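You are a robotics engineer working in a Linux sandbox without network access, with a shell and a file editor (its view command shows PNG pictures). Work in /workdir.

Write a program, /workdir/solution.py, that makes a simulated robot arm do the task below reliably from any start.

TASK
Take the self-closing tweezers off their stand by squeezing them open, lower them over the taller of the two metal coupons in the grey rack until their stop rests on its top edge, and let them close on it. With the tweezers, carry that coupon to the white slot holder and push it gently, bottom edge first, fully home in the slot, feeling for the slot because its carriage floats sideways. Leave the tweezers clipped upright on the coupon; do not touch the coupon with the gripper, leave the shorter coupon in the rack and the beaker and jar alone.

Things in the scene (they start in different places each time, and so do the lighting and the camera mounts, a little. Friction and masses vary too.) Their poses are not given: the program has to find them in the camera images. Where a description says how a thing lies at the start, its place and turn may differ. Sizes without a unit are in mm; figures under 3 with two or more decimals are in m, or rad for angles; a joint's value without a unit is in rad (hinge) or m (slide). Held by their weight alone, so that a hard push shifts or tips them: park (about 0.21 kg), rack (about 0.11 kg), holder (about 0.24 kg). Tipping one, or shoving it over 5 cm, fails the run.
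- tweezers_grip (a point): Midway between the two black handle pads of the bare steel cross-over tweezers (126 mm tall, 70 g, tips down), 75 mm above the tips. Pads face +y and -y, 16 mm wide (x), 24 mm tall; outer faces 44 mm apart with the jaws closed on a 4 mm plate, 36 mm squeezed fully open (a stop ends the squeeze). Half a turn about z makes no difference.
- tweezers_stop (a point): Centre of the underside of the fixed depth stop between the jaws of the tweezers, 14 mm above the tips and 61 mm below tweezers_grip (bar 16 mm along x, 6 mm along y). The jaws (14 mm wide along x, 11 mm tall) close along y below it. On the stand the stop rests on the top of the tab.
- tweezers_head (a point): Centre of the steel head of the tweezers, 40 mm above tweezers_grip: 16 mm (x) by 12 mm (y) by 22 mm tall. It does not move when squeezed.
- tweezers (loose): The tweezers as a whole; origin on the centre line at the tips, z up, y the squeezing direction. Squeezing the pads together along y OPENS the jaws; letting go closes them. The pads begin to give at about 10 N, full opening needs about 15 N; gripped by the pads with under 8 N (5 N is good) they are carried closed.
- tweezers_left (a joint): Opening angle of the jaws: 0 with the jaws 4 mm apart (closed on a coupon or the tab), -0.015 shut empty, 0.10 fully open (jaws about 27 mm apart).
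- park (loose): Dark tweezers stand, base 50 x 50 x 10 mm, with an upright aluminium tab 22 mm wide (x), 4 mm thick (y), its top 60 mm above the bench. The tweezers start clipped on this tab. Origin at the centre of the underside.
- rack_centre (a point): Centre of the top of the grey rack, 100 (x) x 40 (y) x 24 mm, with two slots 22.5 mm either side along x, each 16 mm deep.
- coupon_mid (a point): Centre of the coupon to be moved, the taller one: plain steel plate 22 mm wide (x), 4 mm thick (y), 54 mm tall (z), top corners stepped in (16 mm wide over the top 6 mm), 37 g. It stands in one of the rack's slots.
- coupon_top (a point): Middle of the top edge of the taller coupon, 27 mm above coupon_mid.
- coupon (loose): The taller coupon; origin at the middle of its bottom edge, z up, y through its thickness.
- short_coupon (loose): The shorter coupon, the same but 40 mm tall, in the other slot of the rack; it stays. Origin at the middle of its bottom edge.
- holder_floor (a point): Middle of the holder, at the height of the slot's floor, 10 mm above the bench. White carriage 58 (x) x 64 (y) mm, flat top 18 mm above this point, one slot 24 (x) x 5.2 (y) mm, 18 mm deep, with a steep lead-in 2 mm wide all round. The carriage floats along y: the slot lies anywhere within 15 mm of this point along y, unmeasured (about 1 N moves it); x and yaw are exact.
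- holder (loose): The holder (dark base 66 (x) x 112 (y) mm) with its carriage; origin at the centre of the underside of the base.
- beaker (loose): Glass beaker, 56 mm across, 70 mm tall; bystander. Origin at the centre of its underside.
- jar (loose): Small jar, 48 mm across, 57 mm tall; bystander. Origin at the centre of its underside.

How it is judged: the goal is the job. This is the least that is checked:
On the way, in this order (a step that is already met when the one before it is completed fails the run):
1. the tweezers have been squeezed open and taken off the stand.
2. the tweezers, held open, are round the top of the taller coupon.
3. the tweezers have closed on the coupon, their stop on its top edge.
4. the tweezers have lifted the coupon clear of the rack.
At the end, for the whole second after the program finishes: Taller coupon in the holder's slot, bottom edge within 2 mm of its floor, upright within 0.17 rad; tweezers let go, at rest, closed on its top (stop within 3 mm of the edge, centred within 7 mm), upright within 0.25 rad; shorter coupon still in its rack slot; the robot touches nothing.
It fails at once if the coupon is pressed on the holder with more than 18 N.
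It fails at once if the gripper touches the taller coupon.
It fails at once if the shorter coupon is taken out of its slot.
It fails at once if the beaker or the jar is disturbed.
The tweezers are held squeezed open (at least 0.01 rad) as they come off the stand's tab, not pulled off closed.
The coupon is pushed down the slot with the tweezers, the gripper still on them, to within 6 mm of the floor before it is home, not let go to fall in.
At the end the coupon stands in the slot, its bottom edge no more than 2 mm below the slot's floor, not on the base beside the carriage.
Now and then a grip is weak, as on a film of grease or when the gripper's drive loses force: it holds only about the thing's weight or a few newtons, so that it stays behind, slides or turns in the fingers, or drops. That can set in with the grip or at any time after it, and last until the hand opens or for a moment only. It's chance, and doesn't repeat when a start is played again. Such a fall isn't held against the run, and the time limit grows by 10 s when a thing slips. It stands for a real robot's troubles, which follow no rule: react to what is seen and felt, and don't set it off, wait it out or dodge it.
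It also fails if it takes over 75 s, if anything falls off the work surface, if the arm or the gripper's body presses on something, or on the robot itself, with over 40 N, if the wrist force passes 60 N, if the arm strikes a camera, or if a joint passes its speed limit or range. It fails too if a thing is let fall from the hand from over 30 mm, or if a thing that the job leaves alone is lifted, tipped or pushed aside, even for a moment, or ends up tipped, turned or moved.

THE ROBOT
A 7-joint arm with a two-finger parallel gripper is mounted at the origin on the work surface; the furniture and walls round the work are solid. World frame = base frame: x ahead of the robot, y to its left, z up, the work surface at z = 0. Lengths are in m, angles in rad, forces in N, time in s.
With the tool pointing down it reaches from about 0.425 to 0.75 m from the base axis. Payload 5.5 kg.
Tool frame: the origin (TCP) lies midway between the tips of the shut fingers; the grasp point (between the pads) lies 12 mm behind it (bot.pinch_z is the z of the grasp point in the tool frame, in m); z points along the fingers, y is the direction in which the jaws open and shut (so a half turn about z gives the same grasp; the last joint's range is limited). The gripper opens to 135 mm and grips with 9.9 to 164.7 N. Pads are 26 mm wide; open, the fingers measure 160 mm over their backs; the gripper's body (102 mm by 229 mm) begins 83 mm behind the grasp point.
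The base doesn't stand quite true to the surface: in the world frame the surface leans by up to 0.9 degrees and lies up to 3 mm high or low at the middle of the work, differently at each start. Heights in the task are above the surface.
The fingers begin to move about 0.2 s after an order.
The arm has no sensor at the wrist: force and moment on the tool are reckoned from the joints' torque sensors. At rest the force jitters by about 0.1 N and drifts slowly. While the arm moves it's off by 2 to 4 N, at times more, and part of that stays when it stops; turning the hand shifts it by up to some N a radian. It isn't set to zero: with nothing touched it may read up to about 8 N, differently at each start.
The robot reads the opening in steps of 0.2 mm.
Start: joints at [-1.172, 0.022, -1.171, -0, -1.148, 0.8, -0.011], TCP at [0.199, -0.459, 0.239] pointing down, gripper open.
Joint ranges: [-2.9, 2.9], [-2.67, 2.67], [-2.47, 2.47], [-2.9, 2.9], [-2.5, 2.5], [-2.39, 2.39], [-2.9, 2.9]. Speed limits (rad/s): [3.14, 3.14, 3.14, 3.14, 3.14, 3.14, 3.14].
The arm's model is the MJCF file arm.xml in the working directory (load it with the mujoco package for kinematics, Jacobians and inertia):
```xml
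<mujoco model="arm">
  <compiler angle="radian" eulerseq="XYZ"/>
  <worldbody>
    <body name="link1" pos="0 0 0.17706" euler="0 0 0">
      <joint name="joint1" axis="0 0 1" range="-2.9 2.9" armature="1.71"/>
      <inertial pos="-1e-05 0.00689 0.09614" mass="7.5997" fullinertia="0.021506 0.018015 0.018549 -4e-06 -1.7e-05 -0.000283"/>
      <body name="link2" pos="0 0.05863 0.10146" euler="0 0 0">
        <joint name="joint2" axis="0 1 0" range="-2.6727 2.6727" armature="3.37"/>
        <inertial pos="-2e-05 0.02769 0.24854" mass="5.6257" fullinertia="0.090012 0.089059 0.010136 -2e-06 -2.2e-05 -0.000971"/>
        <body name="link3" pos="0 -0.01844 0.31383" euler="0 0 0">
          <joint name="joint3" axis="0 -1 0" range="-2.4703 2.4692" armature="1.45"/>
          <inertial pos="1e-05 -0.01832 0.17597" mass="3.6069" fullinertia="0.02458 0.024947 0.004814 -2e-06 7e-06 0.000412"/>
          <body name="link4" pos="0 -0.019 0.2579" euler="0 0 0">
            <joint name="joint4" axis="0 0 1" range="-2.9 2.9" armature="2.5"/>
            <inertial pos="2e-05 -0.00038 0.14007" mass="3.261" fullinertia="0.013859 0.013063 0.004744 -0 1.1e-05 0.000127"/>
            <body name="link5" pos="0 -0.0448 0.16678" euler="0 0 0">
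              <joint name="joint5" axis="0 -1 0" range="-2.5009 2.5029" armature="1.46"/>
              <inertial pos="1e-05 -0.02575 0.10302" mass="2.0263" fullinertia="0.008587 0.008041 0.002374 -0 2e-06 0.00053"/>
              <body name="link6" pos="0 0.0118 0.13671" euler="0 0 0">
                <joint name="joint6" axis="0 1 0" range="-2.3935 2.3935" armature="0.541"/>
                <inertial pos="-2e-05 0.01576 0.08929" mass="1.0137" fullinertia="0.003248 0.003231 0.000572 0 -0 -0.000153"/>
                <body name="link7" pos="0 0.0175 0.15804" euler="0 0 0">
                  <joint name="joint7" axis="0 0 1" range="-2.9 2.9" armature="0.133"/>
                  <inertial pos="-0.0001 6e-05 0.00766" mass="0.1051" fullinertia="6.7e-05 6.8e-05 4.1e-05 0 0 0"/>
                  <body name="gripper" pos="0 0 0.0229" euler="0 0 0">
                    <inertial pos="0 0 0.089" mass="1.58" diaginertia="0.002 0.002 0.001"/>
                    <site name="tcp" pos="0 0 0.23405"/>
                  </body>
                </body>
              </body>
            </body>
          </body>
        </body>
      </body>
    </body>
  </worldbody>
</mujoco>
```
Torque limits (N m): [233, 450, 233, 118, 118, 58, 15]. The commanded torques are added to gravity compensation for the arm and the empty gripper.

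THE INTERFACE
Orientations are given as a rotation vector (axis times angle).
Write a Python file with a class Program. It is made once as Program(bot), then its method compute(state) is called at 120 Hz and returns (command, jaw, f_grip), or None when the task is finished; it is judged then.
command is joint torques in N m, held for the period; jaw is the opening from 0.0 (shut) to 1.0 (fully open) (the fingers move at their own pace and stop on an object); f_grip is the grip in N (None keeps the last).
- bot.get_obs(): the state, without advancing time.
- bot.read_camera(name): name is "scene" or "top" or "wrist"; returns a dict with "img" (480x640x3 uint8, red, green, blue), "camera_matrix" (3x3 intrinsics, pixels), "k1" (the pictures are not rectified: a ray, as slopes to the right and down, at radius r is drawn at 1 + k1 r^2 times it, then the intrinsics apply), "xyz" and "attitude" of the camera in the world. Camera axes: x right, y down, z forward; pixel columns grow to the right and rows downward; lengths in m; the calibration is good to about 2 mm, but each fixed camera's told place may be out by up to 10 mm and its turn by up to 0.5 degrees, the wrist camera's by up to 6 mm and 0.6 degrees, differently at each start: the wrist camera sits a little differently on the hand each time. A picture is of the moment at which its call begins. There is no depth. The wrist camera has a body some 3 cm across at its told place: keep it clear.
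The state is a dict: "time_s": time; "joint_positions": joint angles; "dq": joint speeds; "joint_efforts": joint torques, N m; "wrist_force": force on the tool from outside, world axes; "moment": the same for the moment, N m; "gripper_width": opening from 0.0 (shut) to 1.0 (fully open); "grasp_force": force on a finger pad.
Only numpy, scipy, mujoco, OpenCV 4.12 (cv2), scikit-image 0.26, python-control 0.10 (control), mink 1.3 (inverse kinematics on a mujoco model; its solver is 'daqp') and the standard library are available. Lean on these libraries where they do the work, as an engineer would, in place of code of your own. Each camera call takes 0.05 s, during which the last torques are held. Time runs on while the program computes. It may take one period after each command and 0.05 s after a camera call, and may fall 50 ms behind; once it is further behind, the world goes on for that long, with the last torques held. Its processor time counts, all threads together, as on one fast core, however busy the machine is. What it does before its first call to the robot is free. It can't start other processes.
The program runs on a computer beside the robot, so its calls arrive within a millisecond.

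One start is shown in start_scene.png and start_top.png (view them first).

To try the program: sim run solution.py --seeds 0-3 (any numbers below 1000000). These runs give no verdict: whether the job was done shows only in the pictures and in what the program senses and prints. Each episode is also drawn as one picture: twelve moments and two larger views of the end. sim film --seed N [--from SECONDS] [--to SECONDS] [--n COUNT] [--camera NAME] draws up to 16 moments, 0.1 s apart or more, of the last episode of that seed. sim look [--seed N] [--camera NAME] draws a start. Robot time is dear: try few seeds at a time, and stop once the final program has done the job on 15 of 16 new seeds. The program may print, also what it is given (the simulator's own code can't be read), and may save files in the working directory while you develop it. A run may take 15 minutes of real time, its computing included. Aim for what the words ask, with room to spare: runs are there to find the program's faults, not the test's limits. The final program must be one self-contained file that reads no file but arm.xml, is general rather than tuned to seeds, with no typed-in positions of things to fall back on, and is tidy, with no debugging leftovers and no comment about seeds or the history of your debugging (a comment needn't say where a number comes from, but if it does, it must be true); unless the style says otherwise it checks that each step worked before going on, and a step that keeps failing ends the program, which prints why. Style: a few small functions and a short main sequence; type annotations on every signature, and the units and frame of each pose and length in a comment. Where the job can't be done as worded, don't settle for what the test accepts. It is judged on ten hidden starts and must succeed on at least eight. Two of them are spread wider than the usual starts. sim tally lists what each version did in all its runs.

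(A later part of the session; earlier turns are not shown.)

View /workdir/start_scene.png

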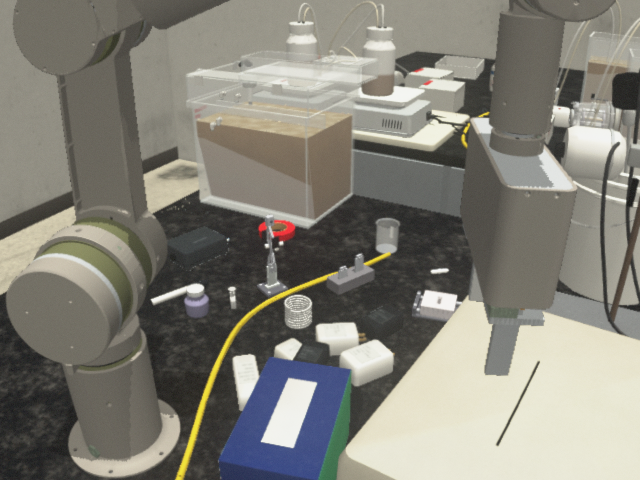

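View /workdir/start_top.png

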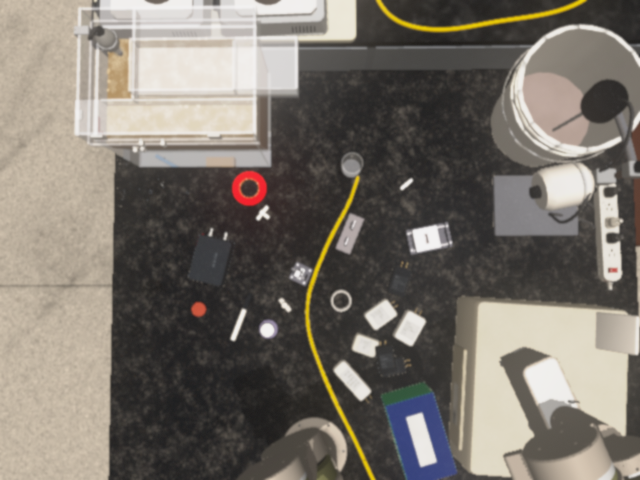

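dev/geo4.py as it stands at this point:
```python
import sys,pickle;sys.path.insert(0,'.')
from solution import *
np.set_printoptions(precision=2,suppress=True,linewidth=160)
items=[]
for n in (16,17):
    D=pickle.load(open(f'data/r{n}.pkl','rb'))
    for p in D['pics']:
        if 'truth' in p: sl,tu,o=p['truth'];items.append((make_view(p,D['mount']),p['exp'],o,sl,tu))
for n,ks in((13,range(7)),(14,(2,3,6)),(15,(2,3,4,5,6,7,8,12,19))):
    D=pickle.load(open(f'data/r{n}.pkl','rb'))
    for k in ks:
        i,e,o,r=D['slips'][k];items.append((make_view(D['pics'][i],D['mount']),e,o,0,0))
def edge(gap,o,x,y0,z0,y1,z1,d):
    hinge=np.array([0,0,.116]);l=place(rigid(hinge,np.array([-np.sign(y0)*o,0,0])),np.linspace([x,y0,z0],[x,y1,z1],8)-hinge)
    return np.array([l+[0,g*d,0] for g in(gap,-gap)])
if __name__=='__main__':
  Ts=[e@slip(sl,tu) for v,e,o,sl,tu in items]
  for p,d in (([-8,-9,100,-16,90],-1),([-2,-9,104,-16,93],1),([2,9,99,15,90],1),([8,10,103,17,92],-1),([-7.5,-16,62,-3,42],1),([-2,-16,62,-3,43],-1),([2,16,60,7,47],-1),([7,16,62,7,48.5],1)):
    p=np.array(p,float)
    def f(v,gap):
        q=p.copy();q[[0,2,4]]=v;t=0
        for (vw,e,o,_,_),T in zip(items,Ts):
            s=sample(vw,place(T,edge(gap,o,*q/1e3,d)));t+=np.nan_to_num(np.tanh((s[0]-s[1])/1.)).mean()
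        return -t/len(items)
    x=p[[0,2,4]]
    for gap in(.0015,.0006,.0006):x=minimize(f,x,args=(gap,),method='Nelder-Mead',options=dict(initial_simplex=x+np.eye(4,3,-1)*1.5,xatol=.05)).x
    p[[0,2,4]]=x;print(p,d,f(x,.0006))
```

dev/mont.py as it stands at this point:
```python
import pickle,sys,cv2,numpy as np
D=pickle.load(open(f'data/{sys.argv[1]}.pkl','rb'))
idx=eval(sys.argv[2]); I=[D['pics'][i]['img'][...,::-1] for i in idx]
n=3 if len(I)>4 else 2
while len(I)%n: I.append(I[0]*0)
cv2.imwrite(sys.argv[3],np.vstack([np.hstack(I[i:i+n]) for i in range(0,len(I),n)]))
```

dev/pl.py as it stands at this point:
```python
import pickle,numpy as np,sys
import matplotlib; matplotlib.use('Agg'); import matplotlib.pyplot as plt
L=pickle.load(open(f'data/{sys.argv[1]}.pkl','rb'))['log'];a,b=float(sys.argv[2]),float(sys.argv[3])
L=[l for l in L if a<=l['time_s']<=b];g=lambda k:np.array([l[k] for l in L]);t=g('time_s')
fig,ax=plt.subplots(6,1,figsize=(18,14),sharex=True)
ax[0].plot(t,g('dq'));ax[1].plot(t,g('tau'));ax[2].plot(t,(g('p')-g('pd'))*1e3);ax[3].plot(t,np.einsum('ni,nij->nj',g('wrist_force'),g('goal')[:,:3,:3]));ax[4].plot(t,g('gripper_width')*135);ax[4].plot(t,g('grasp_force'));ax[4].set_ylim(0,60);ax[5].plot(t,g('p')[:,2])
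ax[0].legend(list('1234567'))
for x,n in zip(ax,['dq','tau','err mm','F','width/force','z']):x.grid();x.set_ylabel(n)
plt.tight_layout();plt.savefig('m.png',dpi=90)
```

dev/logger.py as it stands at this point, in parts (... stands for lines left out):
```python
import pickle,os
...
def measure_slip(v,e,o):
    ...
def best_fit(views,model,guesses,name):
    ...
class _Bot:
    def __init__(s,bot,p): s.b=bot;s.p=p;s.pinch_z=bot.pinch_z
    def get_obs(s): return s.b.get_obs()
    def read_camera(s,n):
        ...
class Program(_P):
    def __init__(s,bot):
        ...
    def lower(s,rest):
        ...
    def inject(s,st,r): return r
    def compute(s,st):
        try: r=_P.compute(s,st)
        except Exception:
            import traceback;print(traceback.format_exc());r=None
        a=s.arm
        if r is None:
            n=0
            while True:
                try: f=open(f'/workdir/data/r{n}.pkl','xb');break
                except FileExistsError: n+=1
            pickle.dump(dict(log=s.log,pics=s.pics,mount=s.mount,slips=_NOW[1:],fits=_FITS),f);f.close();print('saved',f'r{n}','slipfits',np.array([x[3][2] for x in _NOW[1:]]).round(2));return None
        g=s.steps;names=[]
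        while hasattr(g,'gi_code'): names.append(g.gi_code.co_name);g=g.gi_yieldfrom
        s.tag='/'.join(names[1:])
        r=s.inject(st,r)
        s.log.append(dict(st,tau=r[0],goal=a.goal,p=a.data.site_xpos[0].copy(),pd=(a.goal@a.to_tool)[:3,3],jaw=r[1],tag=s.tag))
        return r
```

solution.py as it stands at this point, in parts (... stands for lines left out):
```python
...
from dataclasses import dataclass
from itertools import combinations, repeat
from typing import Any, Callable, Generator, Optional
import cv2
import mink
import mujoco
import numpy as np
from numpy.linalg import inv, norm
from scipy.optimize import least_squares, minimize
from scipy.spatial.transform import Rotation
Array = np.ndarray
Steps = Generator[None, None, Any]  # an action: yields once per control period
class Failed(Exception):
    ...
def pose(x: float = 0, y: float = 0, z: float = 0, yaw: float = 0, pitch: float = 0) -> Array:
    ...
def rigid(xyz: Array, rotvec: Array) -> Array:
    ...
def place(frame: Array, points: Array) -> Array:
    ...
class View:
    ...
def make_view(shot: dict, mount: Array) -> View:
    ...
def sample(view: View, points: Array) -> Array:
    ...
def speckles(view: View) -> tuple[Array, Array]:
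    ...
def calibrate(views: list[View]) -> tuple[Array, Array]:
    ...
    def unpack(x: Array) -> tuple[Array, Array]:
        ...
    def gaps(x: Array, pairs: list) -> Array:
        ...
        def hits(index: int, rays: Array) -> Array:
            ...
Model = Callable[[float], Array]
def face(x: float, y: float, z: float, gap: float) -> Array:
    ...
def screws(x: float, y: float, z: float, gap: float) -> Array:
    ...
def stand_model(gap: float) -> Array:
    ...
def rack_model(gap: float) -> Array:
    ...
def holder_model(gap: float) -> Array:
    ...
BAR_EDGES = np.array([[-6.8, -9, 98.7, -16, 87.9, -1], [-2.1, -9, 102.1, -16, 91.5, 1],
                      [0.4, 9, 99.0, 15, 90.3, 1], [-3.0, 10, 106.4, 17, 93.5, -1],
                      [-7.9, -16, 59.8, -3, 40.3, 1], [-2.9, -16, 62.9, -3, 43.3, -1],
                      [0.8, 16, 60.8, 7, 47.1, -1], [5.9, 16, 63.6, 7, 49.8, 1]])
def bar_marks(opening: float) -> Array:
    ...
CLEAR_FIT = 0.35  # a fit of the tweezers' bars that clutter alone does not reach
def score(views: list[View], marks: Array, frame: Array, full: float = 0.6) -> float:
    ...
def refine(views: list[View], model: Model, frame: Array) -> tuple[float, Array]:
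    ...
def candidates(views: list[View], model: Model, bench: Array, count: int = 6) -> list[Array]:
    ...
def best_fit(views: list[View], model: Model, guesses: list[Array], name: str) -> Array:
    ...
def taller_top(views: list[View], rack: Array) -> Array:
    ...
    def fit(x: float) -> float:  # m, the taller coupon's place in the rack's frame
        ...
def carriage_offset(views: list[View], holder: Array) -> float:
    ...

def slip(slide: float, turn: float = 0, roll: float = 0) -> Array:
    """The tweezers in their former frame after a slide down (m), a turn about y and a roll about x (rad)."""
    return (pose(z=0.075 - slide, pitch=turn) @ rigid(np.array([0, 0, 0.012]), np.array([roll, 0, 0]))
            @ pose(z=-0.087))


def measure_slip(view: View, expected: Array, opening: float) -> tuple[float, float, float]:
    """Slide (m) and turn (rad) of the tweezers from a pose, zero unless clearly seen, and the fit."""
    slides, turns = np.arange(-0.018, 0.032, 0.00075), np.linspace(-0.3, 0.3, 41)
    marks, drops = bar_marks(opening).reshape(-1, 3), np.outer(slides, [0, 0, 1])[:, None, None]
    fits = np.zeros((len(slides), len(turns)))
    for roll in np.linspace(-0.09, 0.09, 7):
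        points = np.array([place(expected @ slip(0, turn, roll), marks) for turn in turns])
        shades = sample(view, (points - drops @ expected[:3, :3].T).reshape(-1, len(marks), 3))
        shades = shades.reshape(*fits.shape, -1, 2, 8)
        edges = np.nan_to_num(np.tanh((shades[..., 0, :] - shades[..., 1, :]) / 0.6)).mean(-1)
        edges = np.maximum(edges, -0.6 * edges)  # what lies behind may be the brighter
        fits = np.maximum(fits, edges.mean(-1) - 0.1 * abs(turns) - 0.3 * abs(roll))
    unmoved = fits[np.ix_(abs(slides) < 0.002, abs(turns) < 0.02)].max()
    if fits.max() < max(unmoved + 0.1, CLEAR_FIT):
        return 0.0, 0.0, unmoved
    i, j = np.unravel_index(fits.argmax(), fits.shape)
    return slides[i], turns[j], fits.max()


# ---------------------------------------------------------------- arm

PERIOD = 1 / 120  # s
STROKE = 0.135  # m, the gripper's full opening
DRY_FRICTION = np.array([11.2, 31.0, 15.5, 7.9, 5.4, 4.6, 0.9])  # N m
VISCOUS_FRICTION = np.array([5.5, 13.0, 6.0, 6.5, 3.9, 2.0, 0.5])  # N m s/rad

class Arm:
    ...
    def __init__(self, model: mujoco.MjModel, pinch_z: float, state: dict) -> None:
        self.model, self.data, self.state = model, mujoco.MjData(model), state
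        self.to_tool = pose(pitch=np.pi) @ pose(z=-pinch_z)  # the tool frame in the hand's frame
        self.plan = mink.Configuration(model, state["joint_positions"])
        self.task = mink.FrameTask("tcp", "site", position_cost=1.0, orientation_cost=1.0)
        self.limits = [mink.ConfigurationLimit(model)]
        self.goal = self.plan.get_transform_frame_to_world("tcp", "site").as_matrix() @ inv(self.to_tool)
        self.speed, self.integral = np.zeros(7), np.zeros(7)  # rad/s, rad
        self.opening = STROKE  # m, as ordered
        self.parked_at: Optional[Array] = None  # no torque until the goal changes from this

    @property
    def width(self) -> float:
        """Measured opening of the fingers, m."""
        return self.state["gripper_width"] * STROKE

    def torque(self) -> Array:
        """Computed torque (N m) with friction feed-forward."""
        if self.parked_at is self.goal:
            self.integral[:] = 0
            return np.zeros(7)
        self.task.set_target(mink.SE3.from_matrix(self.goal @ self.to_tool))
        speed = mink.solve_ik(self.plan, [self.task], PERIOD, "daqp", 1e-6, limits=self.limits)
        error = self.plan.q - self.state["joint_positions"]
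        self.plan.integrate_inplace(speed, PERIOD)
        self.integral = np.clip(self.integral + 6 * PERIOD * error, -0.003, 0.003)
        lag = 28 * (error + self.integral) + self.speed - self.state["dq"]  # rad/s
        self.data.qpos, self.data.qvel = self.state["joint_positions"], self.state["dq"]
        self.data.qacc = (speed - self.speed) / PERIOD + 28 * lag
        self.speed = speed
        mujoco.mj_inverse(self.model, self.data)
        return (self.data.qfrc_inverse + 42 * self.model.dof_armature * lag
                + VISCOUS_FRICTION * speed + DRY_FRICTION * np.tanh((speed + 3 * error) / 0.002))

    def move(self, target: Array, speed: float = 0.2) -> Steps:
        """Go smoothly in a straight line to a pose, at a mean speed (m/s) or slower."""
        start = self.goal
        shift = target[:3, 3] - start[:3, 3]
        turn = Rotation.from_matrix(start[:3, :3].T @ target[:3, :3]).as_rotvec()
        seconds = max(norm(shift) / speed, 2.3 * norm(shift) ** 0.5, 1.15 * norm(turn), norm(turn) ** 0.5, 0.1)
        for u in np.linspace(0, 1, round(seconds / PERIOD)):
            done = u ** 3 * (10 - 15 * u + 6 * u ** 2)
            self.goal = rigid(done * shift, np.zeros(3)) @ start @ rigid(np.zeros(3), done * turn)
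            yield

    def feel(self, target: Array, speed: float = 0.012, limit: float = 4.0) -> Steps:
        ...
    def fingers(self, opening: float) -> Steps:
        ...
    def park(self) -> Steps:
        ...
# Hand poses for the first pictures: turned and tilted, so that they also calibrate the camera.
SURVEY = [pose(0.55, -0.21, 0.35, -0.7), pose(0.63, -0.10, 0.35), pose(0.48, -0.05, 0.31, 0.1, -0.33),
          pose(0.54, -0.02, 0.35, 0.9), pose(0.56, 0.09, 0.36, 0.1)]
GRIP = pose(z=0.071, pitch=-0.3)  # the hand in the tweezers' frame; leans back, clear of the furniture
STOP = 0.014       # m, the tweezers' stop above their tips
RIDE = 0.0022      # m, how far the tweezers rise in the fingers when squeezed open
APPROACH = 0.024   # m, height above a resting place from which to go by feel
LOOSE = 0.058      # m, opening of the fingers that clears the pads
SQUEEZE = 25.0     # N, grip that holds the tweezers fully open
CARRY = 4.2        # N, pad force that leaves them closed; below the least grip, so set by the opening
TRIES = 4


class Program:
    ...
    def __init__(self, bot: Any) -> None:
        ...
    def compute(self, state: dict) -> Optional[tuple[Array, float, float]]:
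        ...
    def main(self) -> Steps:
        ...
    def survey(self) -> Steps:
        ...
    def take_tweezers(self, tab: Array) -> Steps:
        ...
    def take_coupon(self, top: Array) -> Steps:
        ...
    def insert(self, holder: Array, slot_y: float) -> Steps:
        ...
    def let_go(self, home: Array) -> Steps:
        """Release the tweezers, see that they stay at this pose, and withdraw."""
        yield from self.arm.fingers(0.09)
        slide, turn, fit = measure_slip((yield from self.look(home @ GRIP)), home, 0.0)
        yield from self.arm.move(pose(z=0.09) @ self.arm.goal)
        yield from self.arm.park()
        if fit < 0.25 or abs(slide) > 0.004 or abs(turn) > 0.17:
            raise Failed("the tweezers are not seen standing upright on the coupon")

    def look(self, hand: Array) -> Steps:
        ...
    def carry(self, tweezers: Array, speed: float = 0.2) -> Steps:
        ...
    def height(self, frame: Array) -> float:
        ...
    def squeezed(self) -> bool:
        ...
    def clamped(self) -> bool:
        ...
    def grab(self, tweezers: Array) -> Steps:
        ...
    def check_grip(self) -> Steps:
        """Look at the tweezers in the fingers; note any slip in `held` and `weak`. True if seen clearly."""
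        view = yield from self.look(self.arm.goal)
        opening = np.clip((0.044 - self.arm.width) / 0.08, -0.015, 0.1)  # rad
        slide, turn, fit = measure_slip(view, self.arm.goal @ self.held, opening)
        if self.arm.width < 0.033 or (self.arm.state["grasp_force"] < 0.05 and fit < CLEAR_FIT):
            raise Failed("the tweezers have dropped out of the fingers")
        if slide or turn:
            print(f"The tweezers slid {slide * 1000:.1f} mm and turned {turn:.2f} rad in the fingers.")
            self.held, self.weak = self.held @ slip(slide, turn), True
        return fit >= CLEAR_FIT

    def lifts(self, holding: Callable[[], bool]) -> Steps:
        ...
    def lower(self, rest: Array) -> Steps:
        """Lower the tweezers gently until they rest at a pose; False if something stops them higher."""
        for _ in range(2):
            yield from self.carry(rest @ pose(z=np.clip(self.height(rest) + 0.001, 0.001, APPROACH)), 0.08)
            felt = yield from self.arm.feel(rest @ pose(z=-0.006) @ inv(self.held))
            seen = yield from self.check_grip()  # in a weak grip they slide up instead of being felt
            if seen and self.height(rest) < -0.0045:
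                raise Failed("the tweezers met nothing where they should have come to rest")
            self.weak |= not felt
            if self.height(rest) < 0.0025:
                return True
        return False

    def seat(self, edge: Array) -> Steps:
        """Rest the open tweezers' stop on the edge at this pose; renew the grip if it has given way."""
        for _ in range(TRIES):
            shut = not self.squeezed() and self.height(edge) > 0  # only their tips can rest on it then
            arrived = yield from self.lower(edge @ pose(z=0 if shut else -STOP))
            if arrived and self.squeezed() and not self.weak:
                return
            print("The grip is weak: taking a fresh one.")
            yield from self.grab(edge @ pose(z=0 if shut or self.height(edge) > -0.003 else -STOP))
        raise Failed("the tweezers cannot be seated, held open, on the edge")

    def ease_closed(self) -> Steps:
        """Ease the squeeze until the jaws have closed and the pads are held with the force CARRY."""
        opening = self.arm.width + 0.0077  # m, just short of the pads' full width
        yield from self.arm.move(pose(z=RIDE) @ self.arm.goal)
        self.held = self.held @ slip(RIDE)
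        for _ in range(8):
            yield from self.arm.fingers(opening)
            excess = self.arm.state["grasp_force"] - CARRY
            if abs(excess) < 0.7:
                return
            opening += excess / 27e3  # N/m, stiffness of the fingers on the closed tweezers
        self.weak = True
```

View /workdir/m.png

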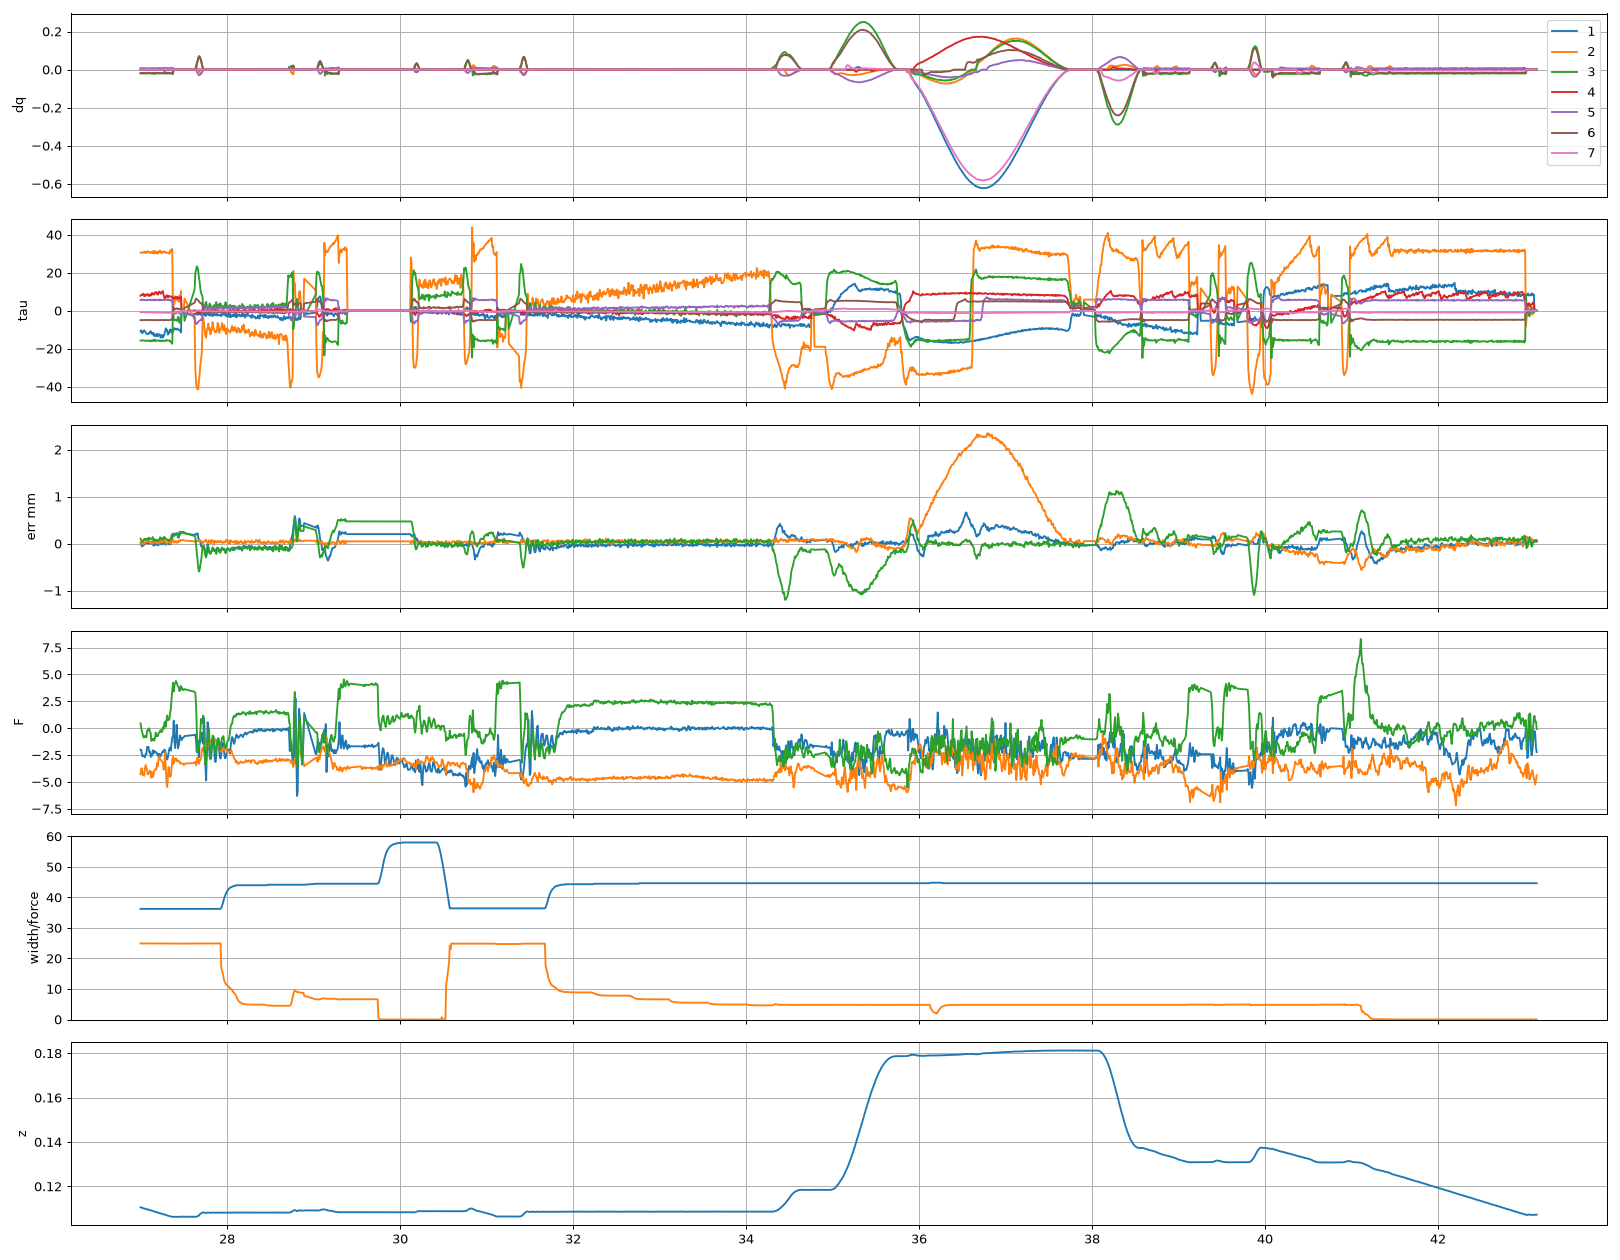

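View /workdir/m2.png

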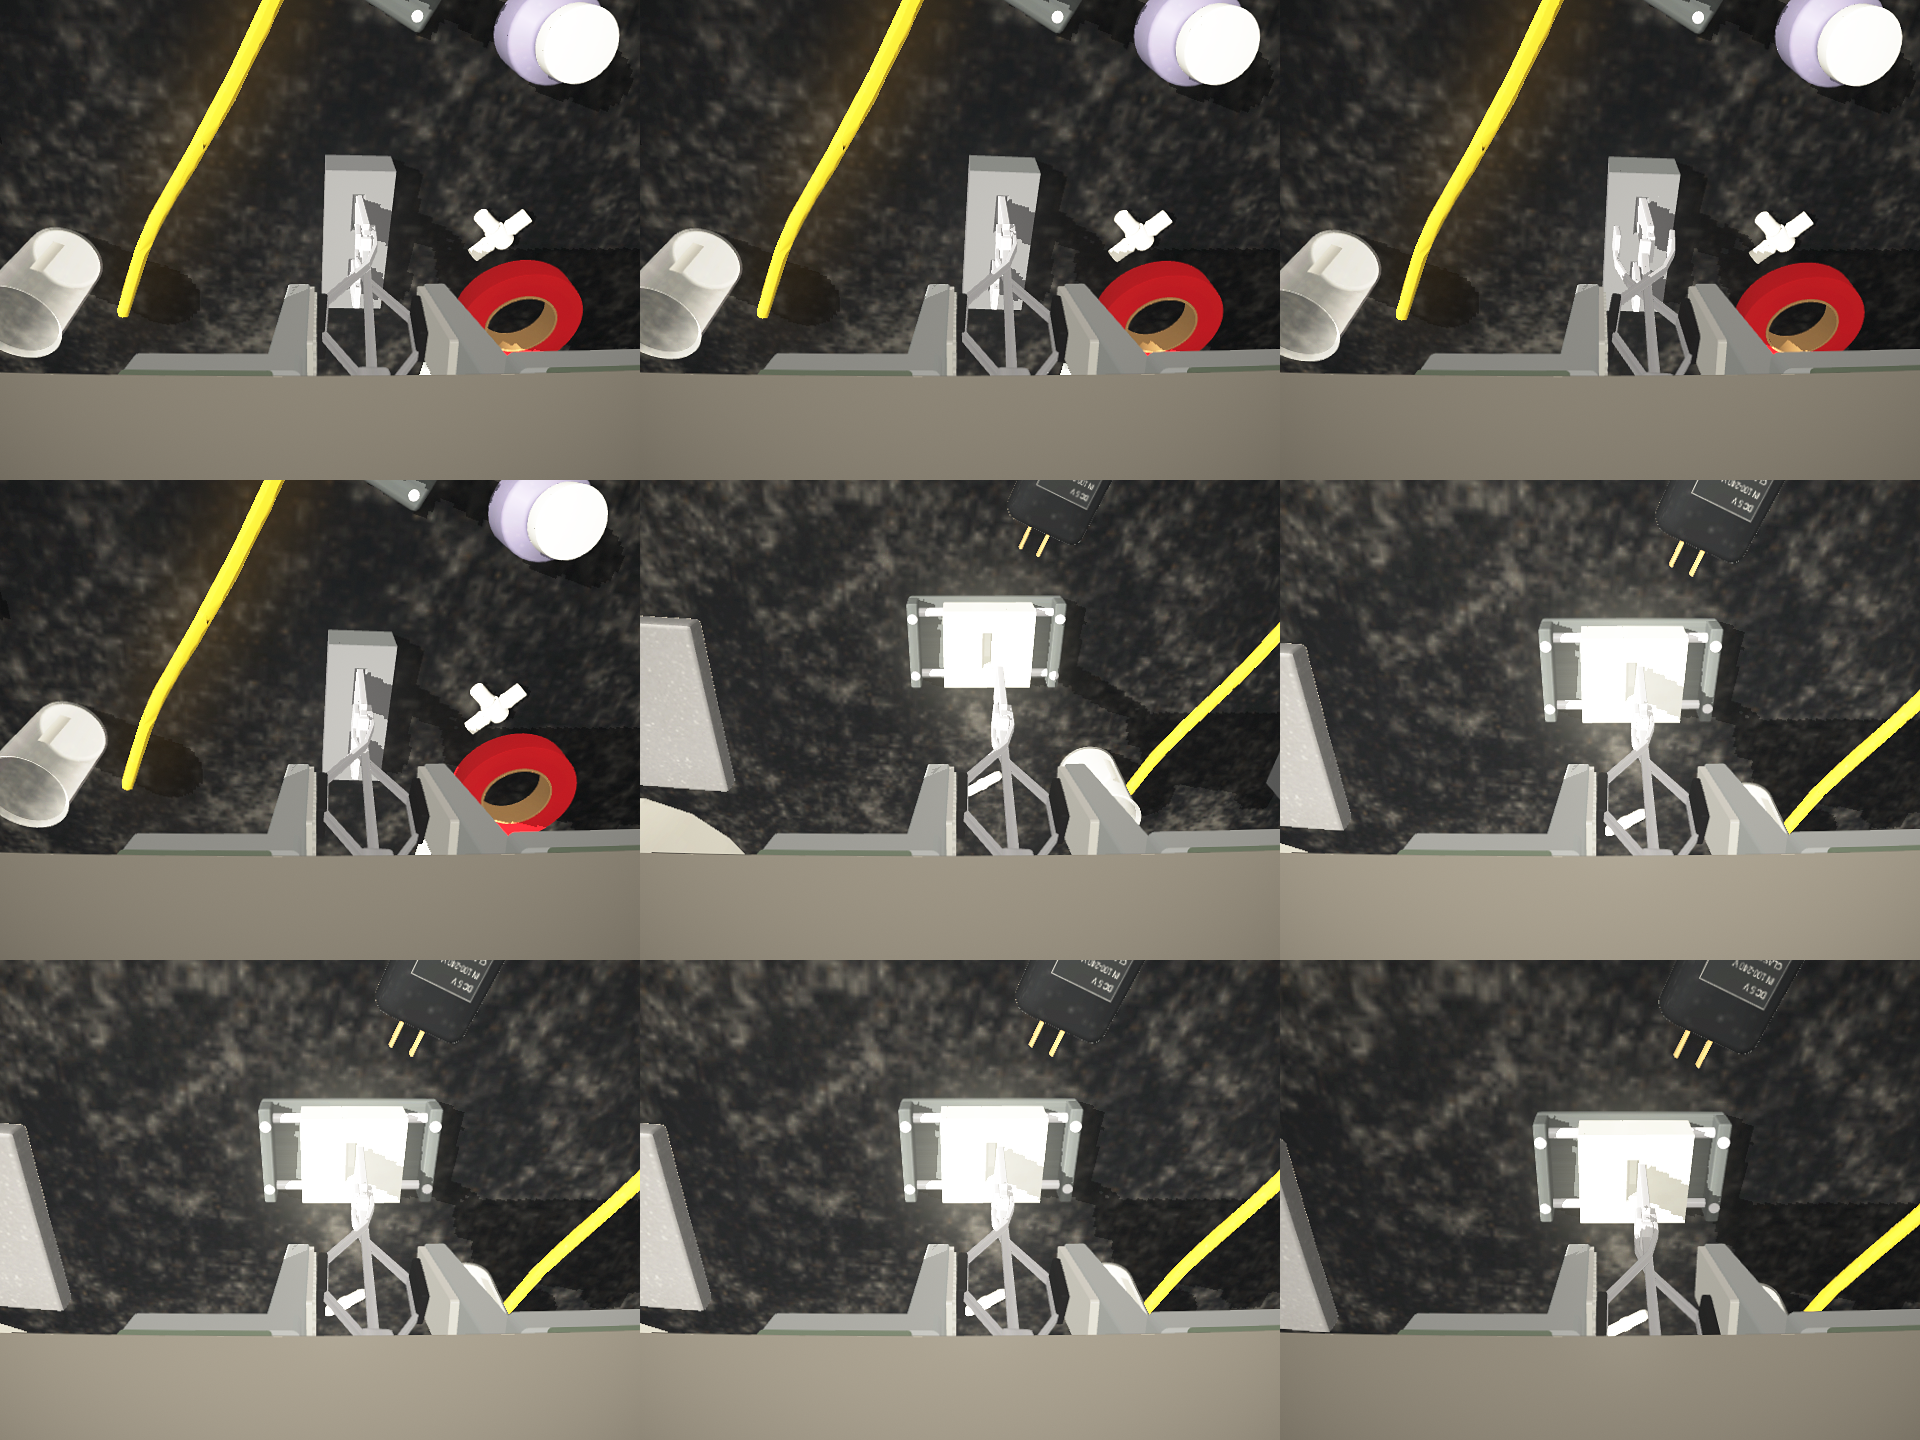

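```bash
cd /workdir; python - <<'E'
s=open('solution.py').read()
a=s.index('def measure_slip');b=s.index('# ---------------------------------------------------------------- arm')
s=s[:a]+'''def measure_slip(view: View, expected: Array, opening: float) -> tuple[Array, float]:
    """How the tweezers lie off a pose, as `slip` takes it and zero unless clearly seen, and the fit."""
    rolls, slides, turns = np.linspace(-0.09, 0.09, 11), np.arange(-0.018, 0.032, 0.00075), np.linspace(-0.3, 0.3, 41)
    marks, drops = bar_marks(opening).reshape(-1, 3), np.outer(slides, expected[:3, 2])[:, None, None]
    fits = np.zeros((len(rolls), len(slides), len(turns)))
    for fit, roll in zip(fits, rolls):
        points = np.array([place(expected @ slip(0, turn, roll), marks) for turn in turns]) - drops
        shades = sample(view, points.reshape(-1, len(marks), 3)).reshape(*fit.shape, -1, 2, 8)
        edges = np.nan_to_num(np.tanh((shades[..., 0, :] - shades[..., 1, :]) / 0.6)).mean(-1)
        edges = np.maximum(edges, -0.6 * edges)  # what lies behind may be the brighter
        fit += edges.mean(-1) - 0.1 * abs(turns) - 0.3 * abs(roll)
    unmoved = fits[np.ix_(abs(rolls) < 0.01, abs(slides) < 0.002, abs(turns) < 0.02)].max()
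    if fits.max() < max(unmoved + 0.1, CLEAR_FIT):
        return np.zeros(3), unmoved
    i, j, k = np.unravel_index(fits.argmax(), fits.shape)
    return np.array([slides[j], turns[k], rolls[i]]), fits.max()


'''+s[b:]
s=s.replace("slide, turn, fit = measure_slip((yield","(slide, turn, _), fit = measure_slip((yield")
s=s.replace("slide, turn, fit = measure_slip(view,","moved, fit = measure_slip(view,")
s=s.replace('''        if slide or turn:
            print(f"The tweezers slid {slide * 1000:.1f} mm and turned {turn:.2f} rad in the fingers.")
            self.held, self.weak = self.held @ slip(slide, turn), True''','''        if moved.any():
            print("The tweezers slipped in the fingers: slide {:.4f} m, turn {:.2f}, roll {:.2f} rad.".format(*moved))
            self.held, self.weak = self.held @ slip(*moved), True''')
s=s.replace("np.clip(self.height(rest) + 0.001, 0.001, APPROACH)","np.clip(self.height(rest) + 0.003, 0.003, APPROACH)")
s=s.replace('''> -0.003 else -STOP))
''','''> -0.003 else -STOP))
            yield from self.check_grip()
''')
open('solution.py','w').write(s)
s=open('dev/logger.py').read().replace("x[3][2]","x[3][1]");open('dev/logger.py','w').write(s)
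E
cat > dev/ev3.py <<'E'
import sys,time;sys.path.insert(0,'dev')
from geo4 import *
for k,(v,e,o,sl,tu) in enumerate(items):
    r0,f=measure_slip(v,e@slip(sl,tu),o)
    if r0.any():print(k,r0*[1e3,1,1],round(f,2))
for n in(13,14,15,16,17,18,19):
    D=pickle.load(open(f'data/r{n}.pkl','rb'))
    for i,e,o,r in D['slips']:
        m,f=measure_slip(make_view(D['pics'][i],D['mount']),e,o)
        if m.any():print('  ',n,i,m*[1e3,1,1],round(f,2))
E
OMP_NUM_THREADS=1 python dev/ev3.py;  cat solution.py dev/logger.py dev/faultA.py > dev/fa.py
```

```text
54 [ 2.25 -0.08 -0.05] 0.52
81 [0.75 0.02 0.05] 0.55
   14 8 [-6.  0.  0.] 0.64
   14 11 [3. 0. 0.] 0.7
   14 13 [0.75 0.02 0.05] 0.55
   15 7 [5.25 0.1  0.  ] 0.52
   18 8 [-6.  0.  0.] 0.54
   18 11 [3. 0. 0.] 0.69
   18 13 [0.   0.   0.07] 0.55
   19 10 [ 8.25 -0.09  0.  ] 0.58
```

```bash
cd /workdir; sim run dev/fa.py --seeds 20; sim run dev/fa.py --seeds 25; python dev/mont.py r20 "range(-9,0)" m.png; python dev/mont.py r21 "range(-9,0)" m2.png
```

```text
seed 20: ran (43.57 s, 3.71 s of it while the program computed)
  peaks (forces smoothed over 0.04 s; joint_speed as a share of its limit): {'wrist_N': 10.45, 'joint_speed': 0.66}
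  printed:
    t=14.2 INJECT nosqueeze
    t=15.9 INJECT lift
    The tweezers slipped in the fingers: slide -0.0060 m, turn 0.00, roll 0.00 rad.
    t=18.3 lower True -0.0 F 1.15
    The grip is weak: taking a fresh one.
    t=20.7 lower True 0.34 F 24.92
    t=22.1 INJECT transit
    The tweezers slipped in the fingers: slide 0.0030 m, turn 0.00, roll 0.00 rad.
    t=25.6 lower True -0.42 F 7.37
    The grip is weak: taking a fresh one.
    The tweezers slipped in the fingers: slide 0.0008 m, turn 0.00, roll 0.07 rad.
    t=29.3 lower True -1.03 F 24.85
    The grip is weak: taking a fresh one.
    t=31.9 lower True 0.24 F 24.92
    t=33.2 INJECT behind
    The tweezers slipped in the fingers: slide 0.0060 m, turn 0.00, roll 0.00 rad.
    The tweezers slipped in the fingers: slide -0.0060 m, turn 0.00, roll 0.00 rad.
    t=34.7 lower True -0.0 F 0.0
    The grip is weak: taking a fresh one.
    t=37.1 lower True -0.05 F 24.92
    Stopped: the tweezers have dropped out of the fingers.
    saved r20 slipfits [0.61 0.54 0.58 0.56 0.54 0.69 0.64 0.63 0.52 0.56 0.54 0.7  0.68 0.55 0.57 0.65 0.07]
seed 20 drawn, picture: /workdir/pics/film_24_20.png
1 run
seed 25: ran (32.62 s, 2.58 s of it while the program computed)
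  peaks (forces smoothed over 0.04 s; joint_speed as a share of its limit): {'wrist_N': 10.72, 'joint_speed': 0.9}
  printed:
    t=13.9 INJECT nosqueeze
    t=15.7 INJECT lift
    t=17.4 lower True 1.74 F 1.78
    The grip is weak: taking a fresh one.
    t=19.8 lower True -0.35 F 24.92
    t=21.1 INJECT transit
    t=24.4 lower True 1.87 F 7.49
    The grip is weak: taking a fresh one.
    The tweezers slipped in the fingers: slide 0.0000 m, turn 0.02, roll 0.05 rad.
    t=28.0 lower True -0.61 F 24.93
    The grip is weak: taking a fresh one.
    Stopped: the tweezers met nothing where they should have come to rest.
    saved r21 slipfits [0.76 0.76 0.7  0.7  0.67 0.49 0.6  0.63 0.45 0.63 0.57]
seed 25 drawn, picture: /workdir/pics/film_25_25.png
1 run
```

```bash
cd /workdir; python dev/pl.py r21 0 44;  python dev/mont.py r21 "range(-6,0)" m2.png; python - <<'E'
import pickle,numpy as np
for n in range(13,22):
    L=pickle.load(open(f'data/r{n}.pkl','rb'))['log'];v=np.array([abs(l['dq']) for l in L]);i,j=np.unravel_index(v.argmax(),v.shape);print(n,v.max().round(2),j,L[i]['time_s'],L[i]['tag'])
E
```

View /workdir/m.png

View /workdir/m2.png

```text
13 2.05 6 6.7333 survey/look/move
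14 2.05 6 6.725 survey/look/move
15 2.05 6 6.725 survey/look/move
16 2.46 6 36.2917 carry/move
17 2.05 6 6.7333 survey/look/move
18 2.05 6 6.725 survey/look/move
19 2.05 6 6.725 survey/look/move
20 2.05 6 6.725 survey/look/move
21 2.83 6 21.5667 take_coupon/carry/move
```

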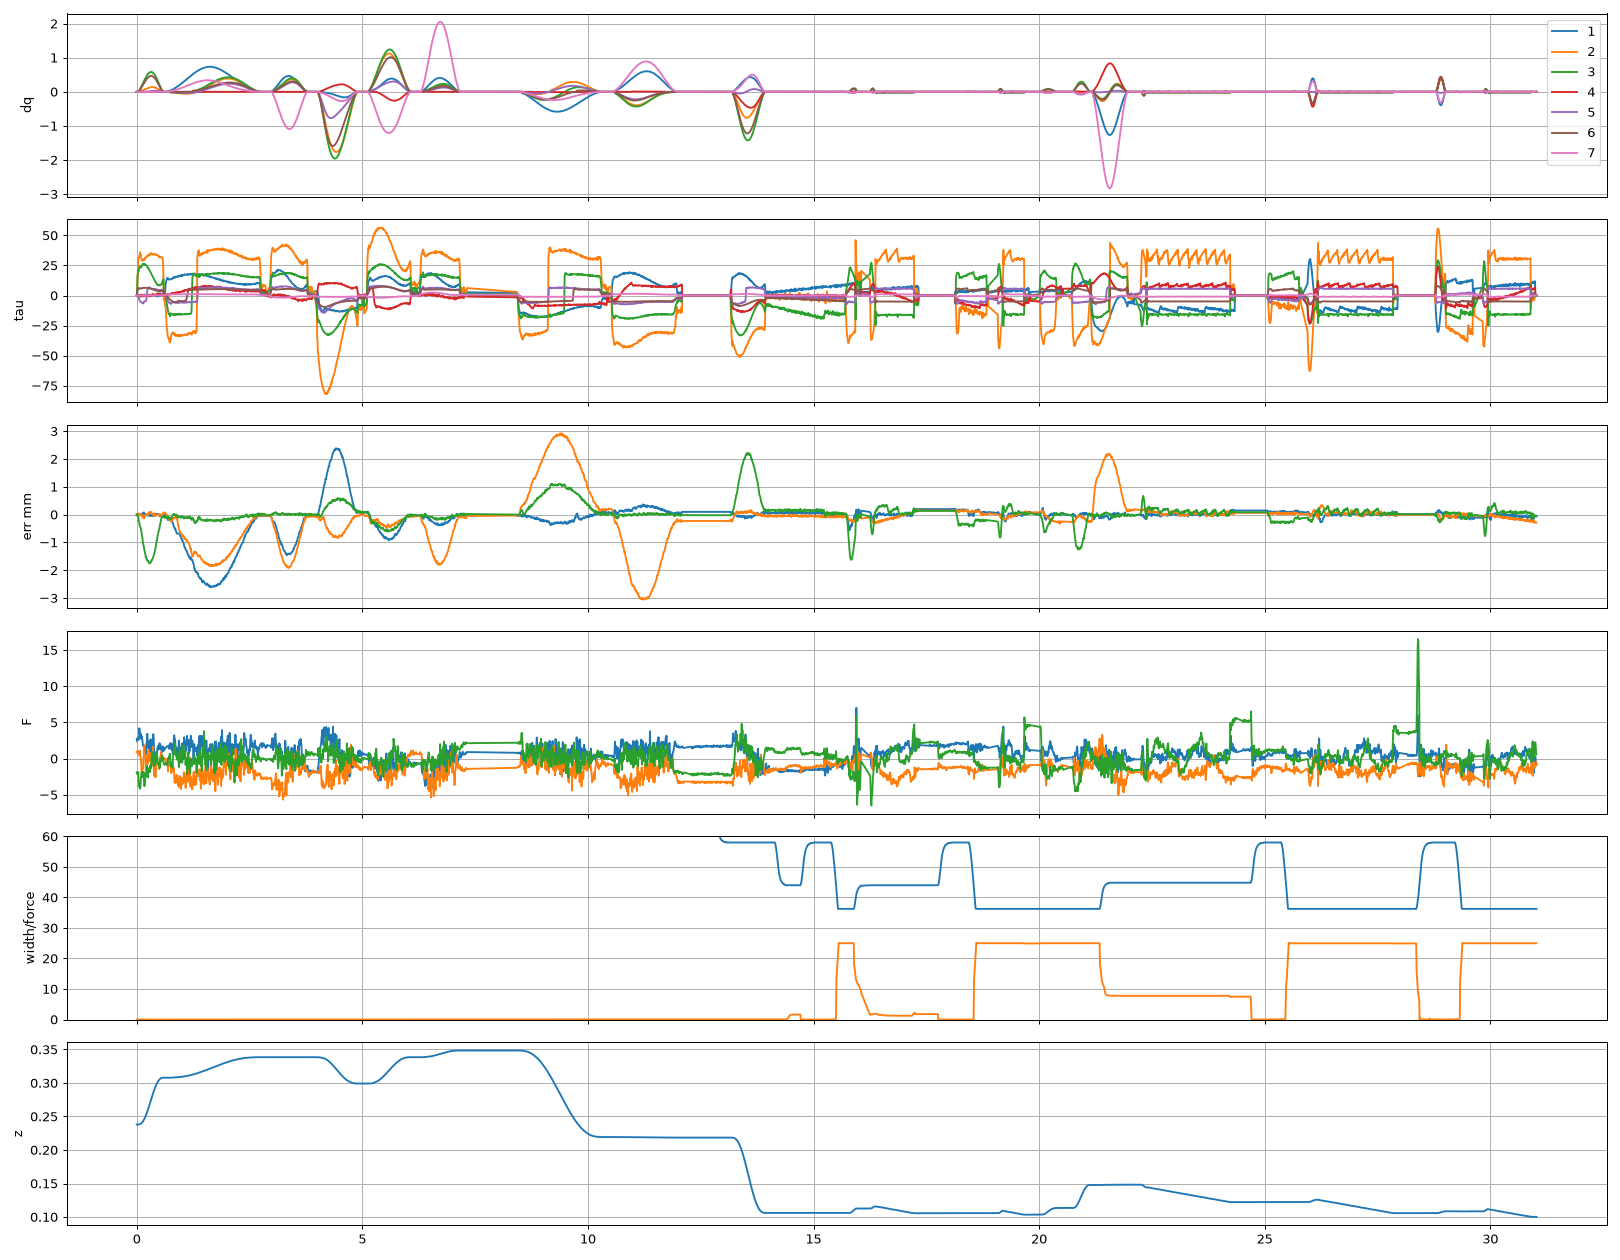

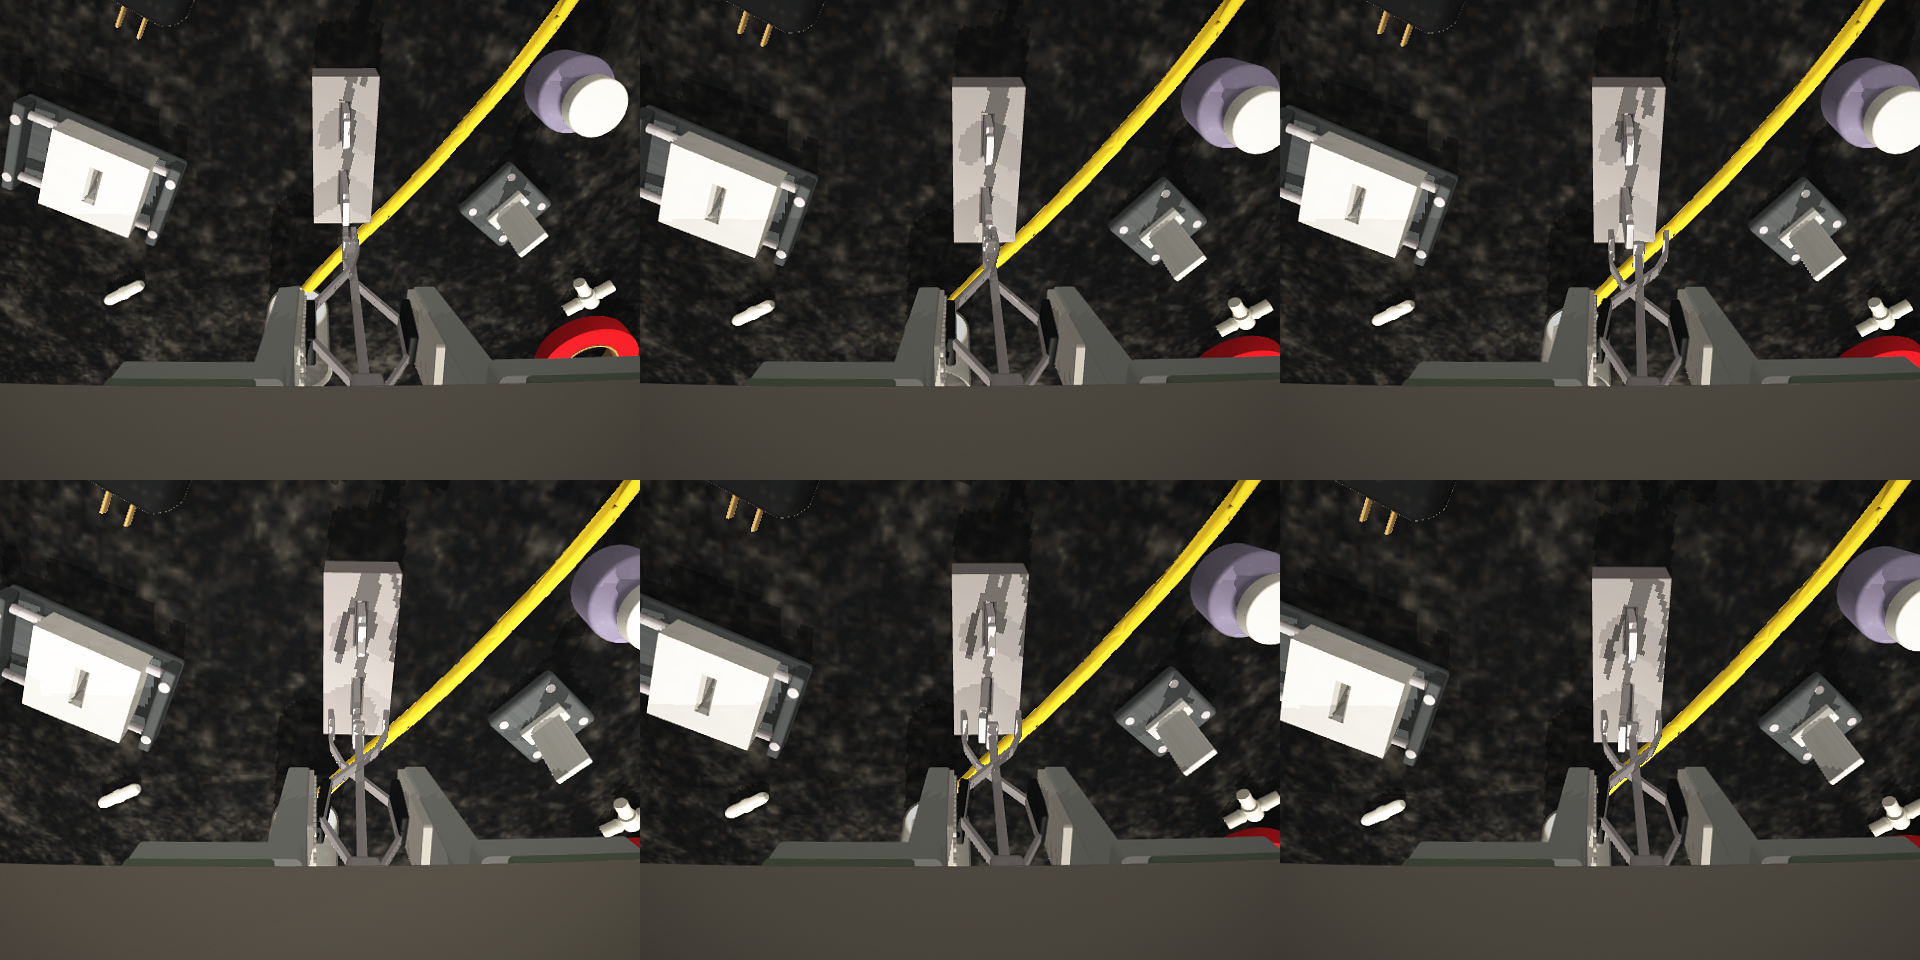

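```bash
cd /workdir; python - <<'E'
s=open('solution.py').read()
s=s.replace("self.limits = [mink.ConfigurationLimit(model)]","""self.limits = [mink.ConfigurationLimit(model),
                       mink.VelocityLimit(model, {model.joint(i).name: 2.6 for i in range(7)})]  # rad/s""")
s=s.replace('''        self.task.set_target(mink.SE3.from_matrix(self.goal @ self.to_tool))
        speed = mink.solve_ik(self.plan, [self.task], PERIOD, "daqp", 1e-6, limits=self.limits)
''','''        speed = self.speed_to(self.goal, PERIOD)
''')
s=s.replace('''    def torque(self)''','''    def speed_to(self, hand: Array, seconds: float) -> Array:
        """Joint speeds (rad/s) that take the planned arm to a hand pose in this time, to first order."""
        self.task.set_target(mink.SE3.from_matrix(hand @ self.to_tool))
        return mink.solve_ik(self.plan, [self.task], seconds, "daqp", 1e-6, limits=self.limits)

    def torque(self)''')
s=s.replace('''        seconds = max(norm(shift) / speed, 2.3 * norm(shift) ** 0.5, 1.15 * norm(turn), norm(turn) ** 0.5, 0.1)
''','''        travel = abs(self.speed_to(target, 1.0)).max()  # rad, of the joint that turns most
        seconds = max(norm(shift) / speed, 2.3 * norm(shift) ** 0.5, 1.1 * travel, travel ** 0.5, 0.1)
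''')
s=s.replace('''            print("The grip is weak: taking a fresh one.")
''','''            print("The grip is weak: taking a fresh one.")
            yield from self.relax(JUST_LOOSE)
''')
s=s.replace('''        opening = self.arm.width + 0.0077  # m, just short of the pads' full width
        yield from self.arm.move(pose(z=RIDE) @ self.arm.goal)
        self.held = self.held @ slip(RIDE)
        for _ in range(8):
            yield from self.arm.fingers(opening)
            excess = self.arm.state["grasp_force"] - CARRY
            if abs(excess) < 0.7:
                return
            opening += excess / 27e3  # N/m, stiffness of the fingers on the closed tweezers
''','''        yield from self.relax(self.arm.width + 0.0076)  # m, just short of the pads' full width
        for _ in range(8):
            excess = self.arm.state["grasp_force"] - CARRY
            if abs(excess) < 0.7:
                return
            yield from self.arm.fingers(self.arm.opening + excess / 27e3)  # N/m, stiffness of the grip
''')
s=s.replace('''    def ease_closed(self)''','''    def relax(self, opening: float) -> Steps:
        """Open the fingers a little (m), leaving room for the resting tweezers to sink as they close."""
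        if self.squeezed():
            yield from self.arm.move(pose(z=RIDE) @ self.arm.goal)
            self.held = self.held @ slip(RIDE)
        yield from self.arm.fingers(opening)

    def ease_closed(self)''')
s=s.replace("LOOSE = 0.058 ","JUST_LOOSE = 0.046  # m, opening of the fingers that frees the pads but still steadies them\nLOOSE = 0.058 ")
s=s.replace("yield from self.arm.fingers(0.09)\n","yield from self.arm.fingers(JUST_LOOSE)\n        yield from self.arm.fingers(0.09)\n")
open('solution.py','w').write(s)
E
sed -i 's/20<=s.n<30/20<=s.n<26/' dev/faultA.py; cat solution.py dev/logger.py dev/faultA.py > dev/fa.py; sim run dev/fa.py --seeds 25-26
```

```text
seed 25: ran (40.12 s, 3.17 s of it while the program computed)
  peaks (forces smoothed over 0.04 s; joint_speed as a share of its limit): {'wrist_N': 5.0, 'joint_speed': 0.61}
  printed:
    t=14.6 INJECT nosqueeze
    t=16.4 INJECT lift
    t=18.1 lower True 1.84 F 1.63
    The grip is weak: taking a fresh one.
    t=20.9 lower True -0.25 F 24.93
    t=22.3 INJECT transit
    t=25.9 lower True 1.97 F 7.44
    The grip is weak: taking a fresh one.
    The tweezers slipped in the fingers: slide 0.0015 m, turn -0.03, roll -0.05 rad.
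    t=30.1 lower True -2.32 F 24.97
    The grip is weak: taking a fresh one.
    The tweezers slipped in the fingers: slide 0.0023 m, turn 0.02, roll 0.02 rad.
    t=33.3 lower True -2.14 F 24.92
    The grip is weak: taking a fresh one.
    The tweezers slipped in the fingers: slide 0.0023 m, turn 0.02, roll 0.00 rad.
    t=36.4 lower True -2.24 F 24.92
    The grip is weak: taking a fresh one.
    Stopped: the tweezers cannot be seated, held open, on the edge.
    saved r22 slipfits [0.78 0.77 0.69 0.7  0.69 0.44 0.55 0.56 0.62 0.56 0.54 0.6  0.64 0.62]
seed 26: ran (40.22 s, 3.4 s of it while the program computed)
  peaks (forces smoothed over 0.04 s; joint_speed as a share of its limit): {'wrist_N': 4.93, 'joint_speed': 0.54}
  printed:
    t=14.2 INJECT nosqueeze
    t=15.9 INJECT lift
    The tweezers slipped in the fingers: slide -0.0067 m, turn 0.02, roll 0.00 rad.
    t=18.2 lower True 0.76 F 1.12
    The grip is weak: taking a fresh one.
    t=21.1 lower True 0.34 F 24.93
    t=22.5 INJECT transit
    The tweezers slipped in the fingers: slide 0.0030 m, turn 0.00, roll 0.00 rad.
    t=26.0 lower True -0.42 F 7.47
    The grip is weak: taking a fresh one.
    The tweezers slipped in the fingers: slide 0.0008 m, turn -0.03, roll -0.05 rad.
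    t=30.2 lower True -1.32 F 24.88
    The grip is weak: taking a fresh one.
    The tweezers slipped in the fingers: slide 0.0023 m, turn 0.02, roll 0.02 rad.
    t=33.4 lower True -2.24 F 24.94
    The grip is weak: taking a fresh one.
    The tweezers slipped in the fingers: slide 0.0030 m, turn 0.00, roll 0.00 rad.
    t=36.5 lower True -2.34 F 24.93
    The grip is weak: taking a fresh one.
    The tweezers slipped in the fingers: slide 0.0030 m, turn 0.02, roll 0.02 rad.
    Stopped: the tweezers cannot be seated, held open, on the edge.
    saved r23 slipfits [0.55 0.38 0.54 0.55 0.51 0.68 0.7  0.56 0.57 0.59 0.6  0.6  0.61 0.57]
seed 25 drawn, picture: /workdir/pics/film_27_25.png
seed 26 drawn, picture: /workdir/pics/film_27_26.png
2 run
```

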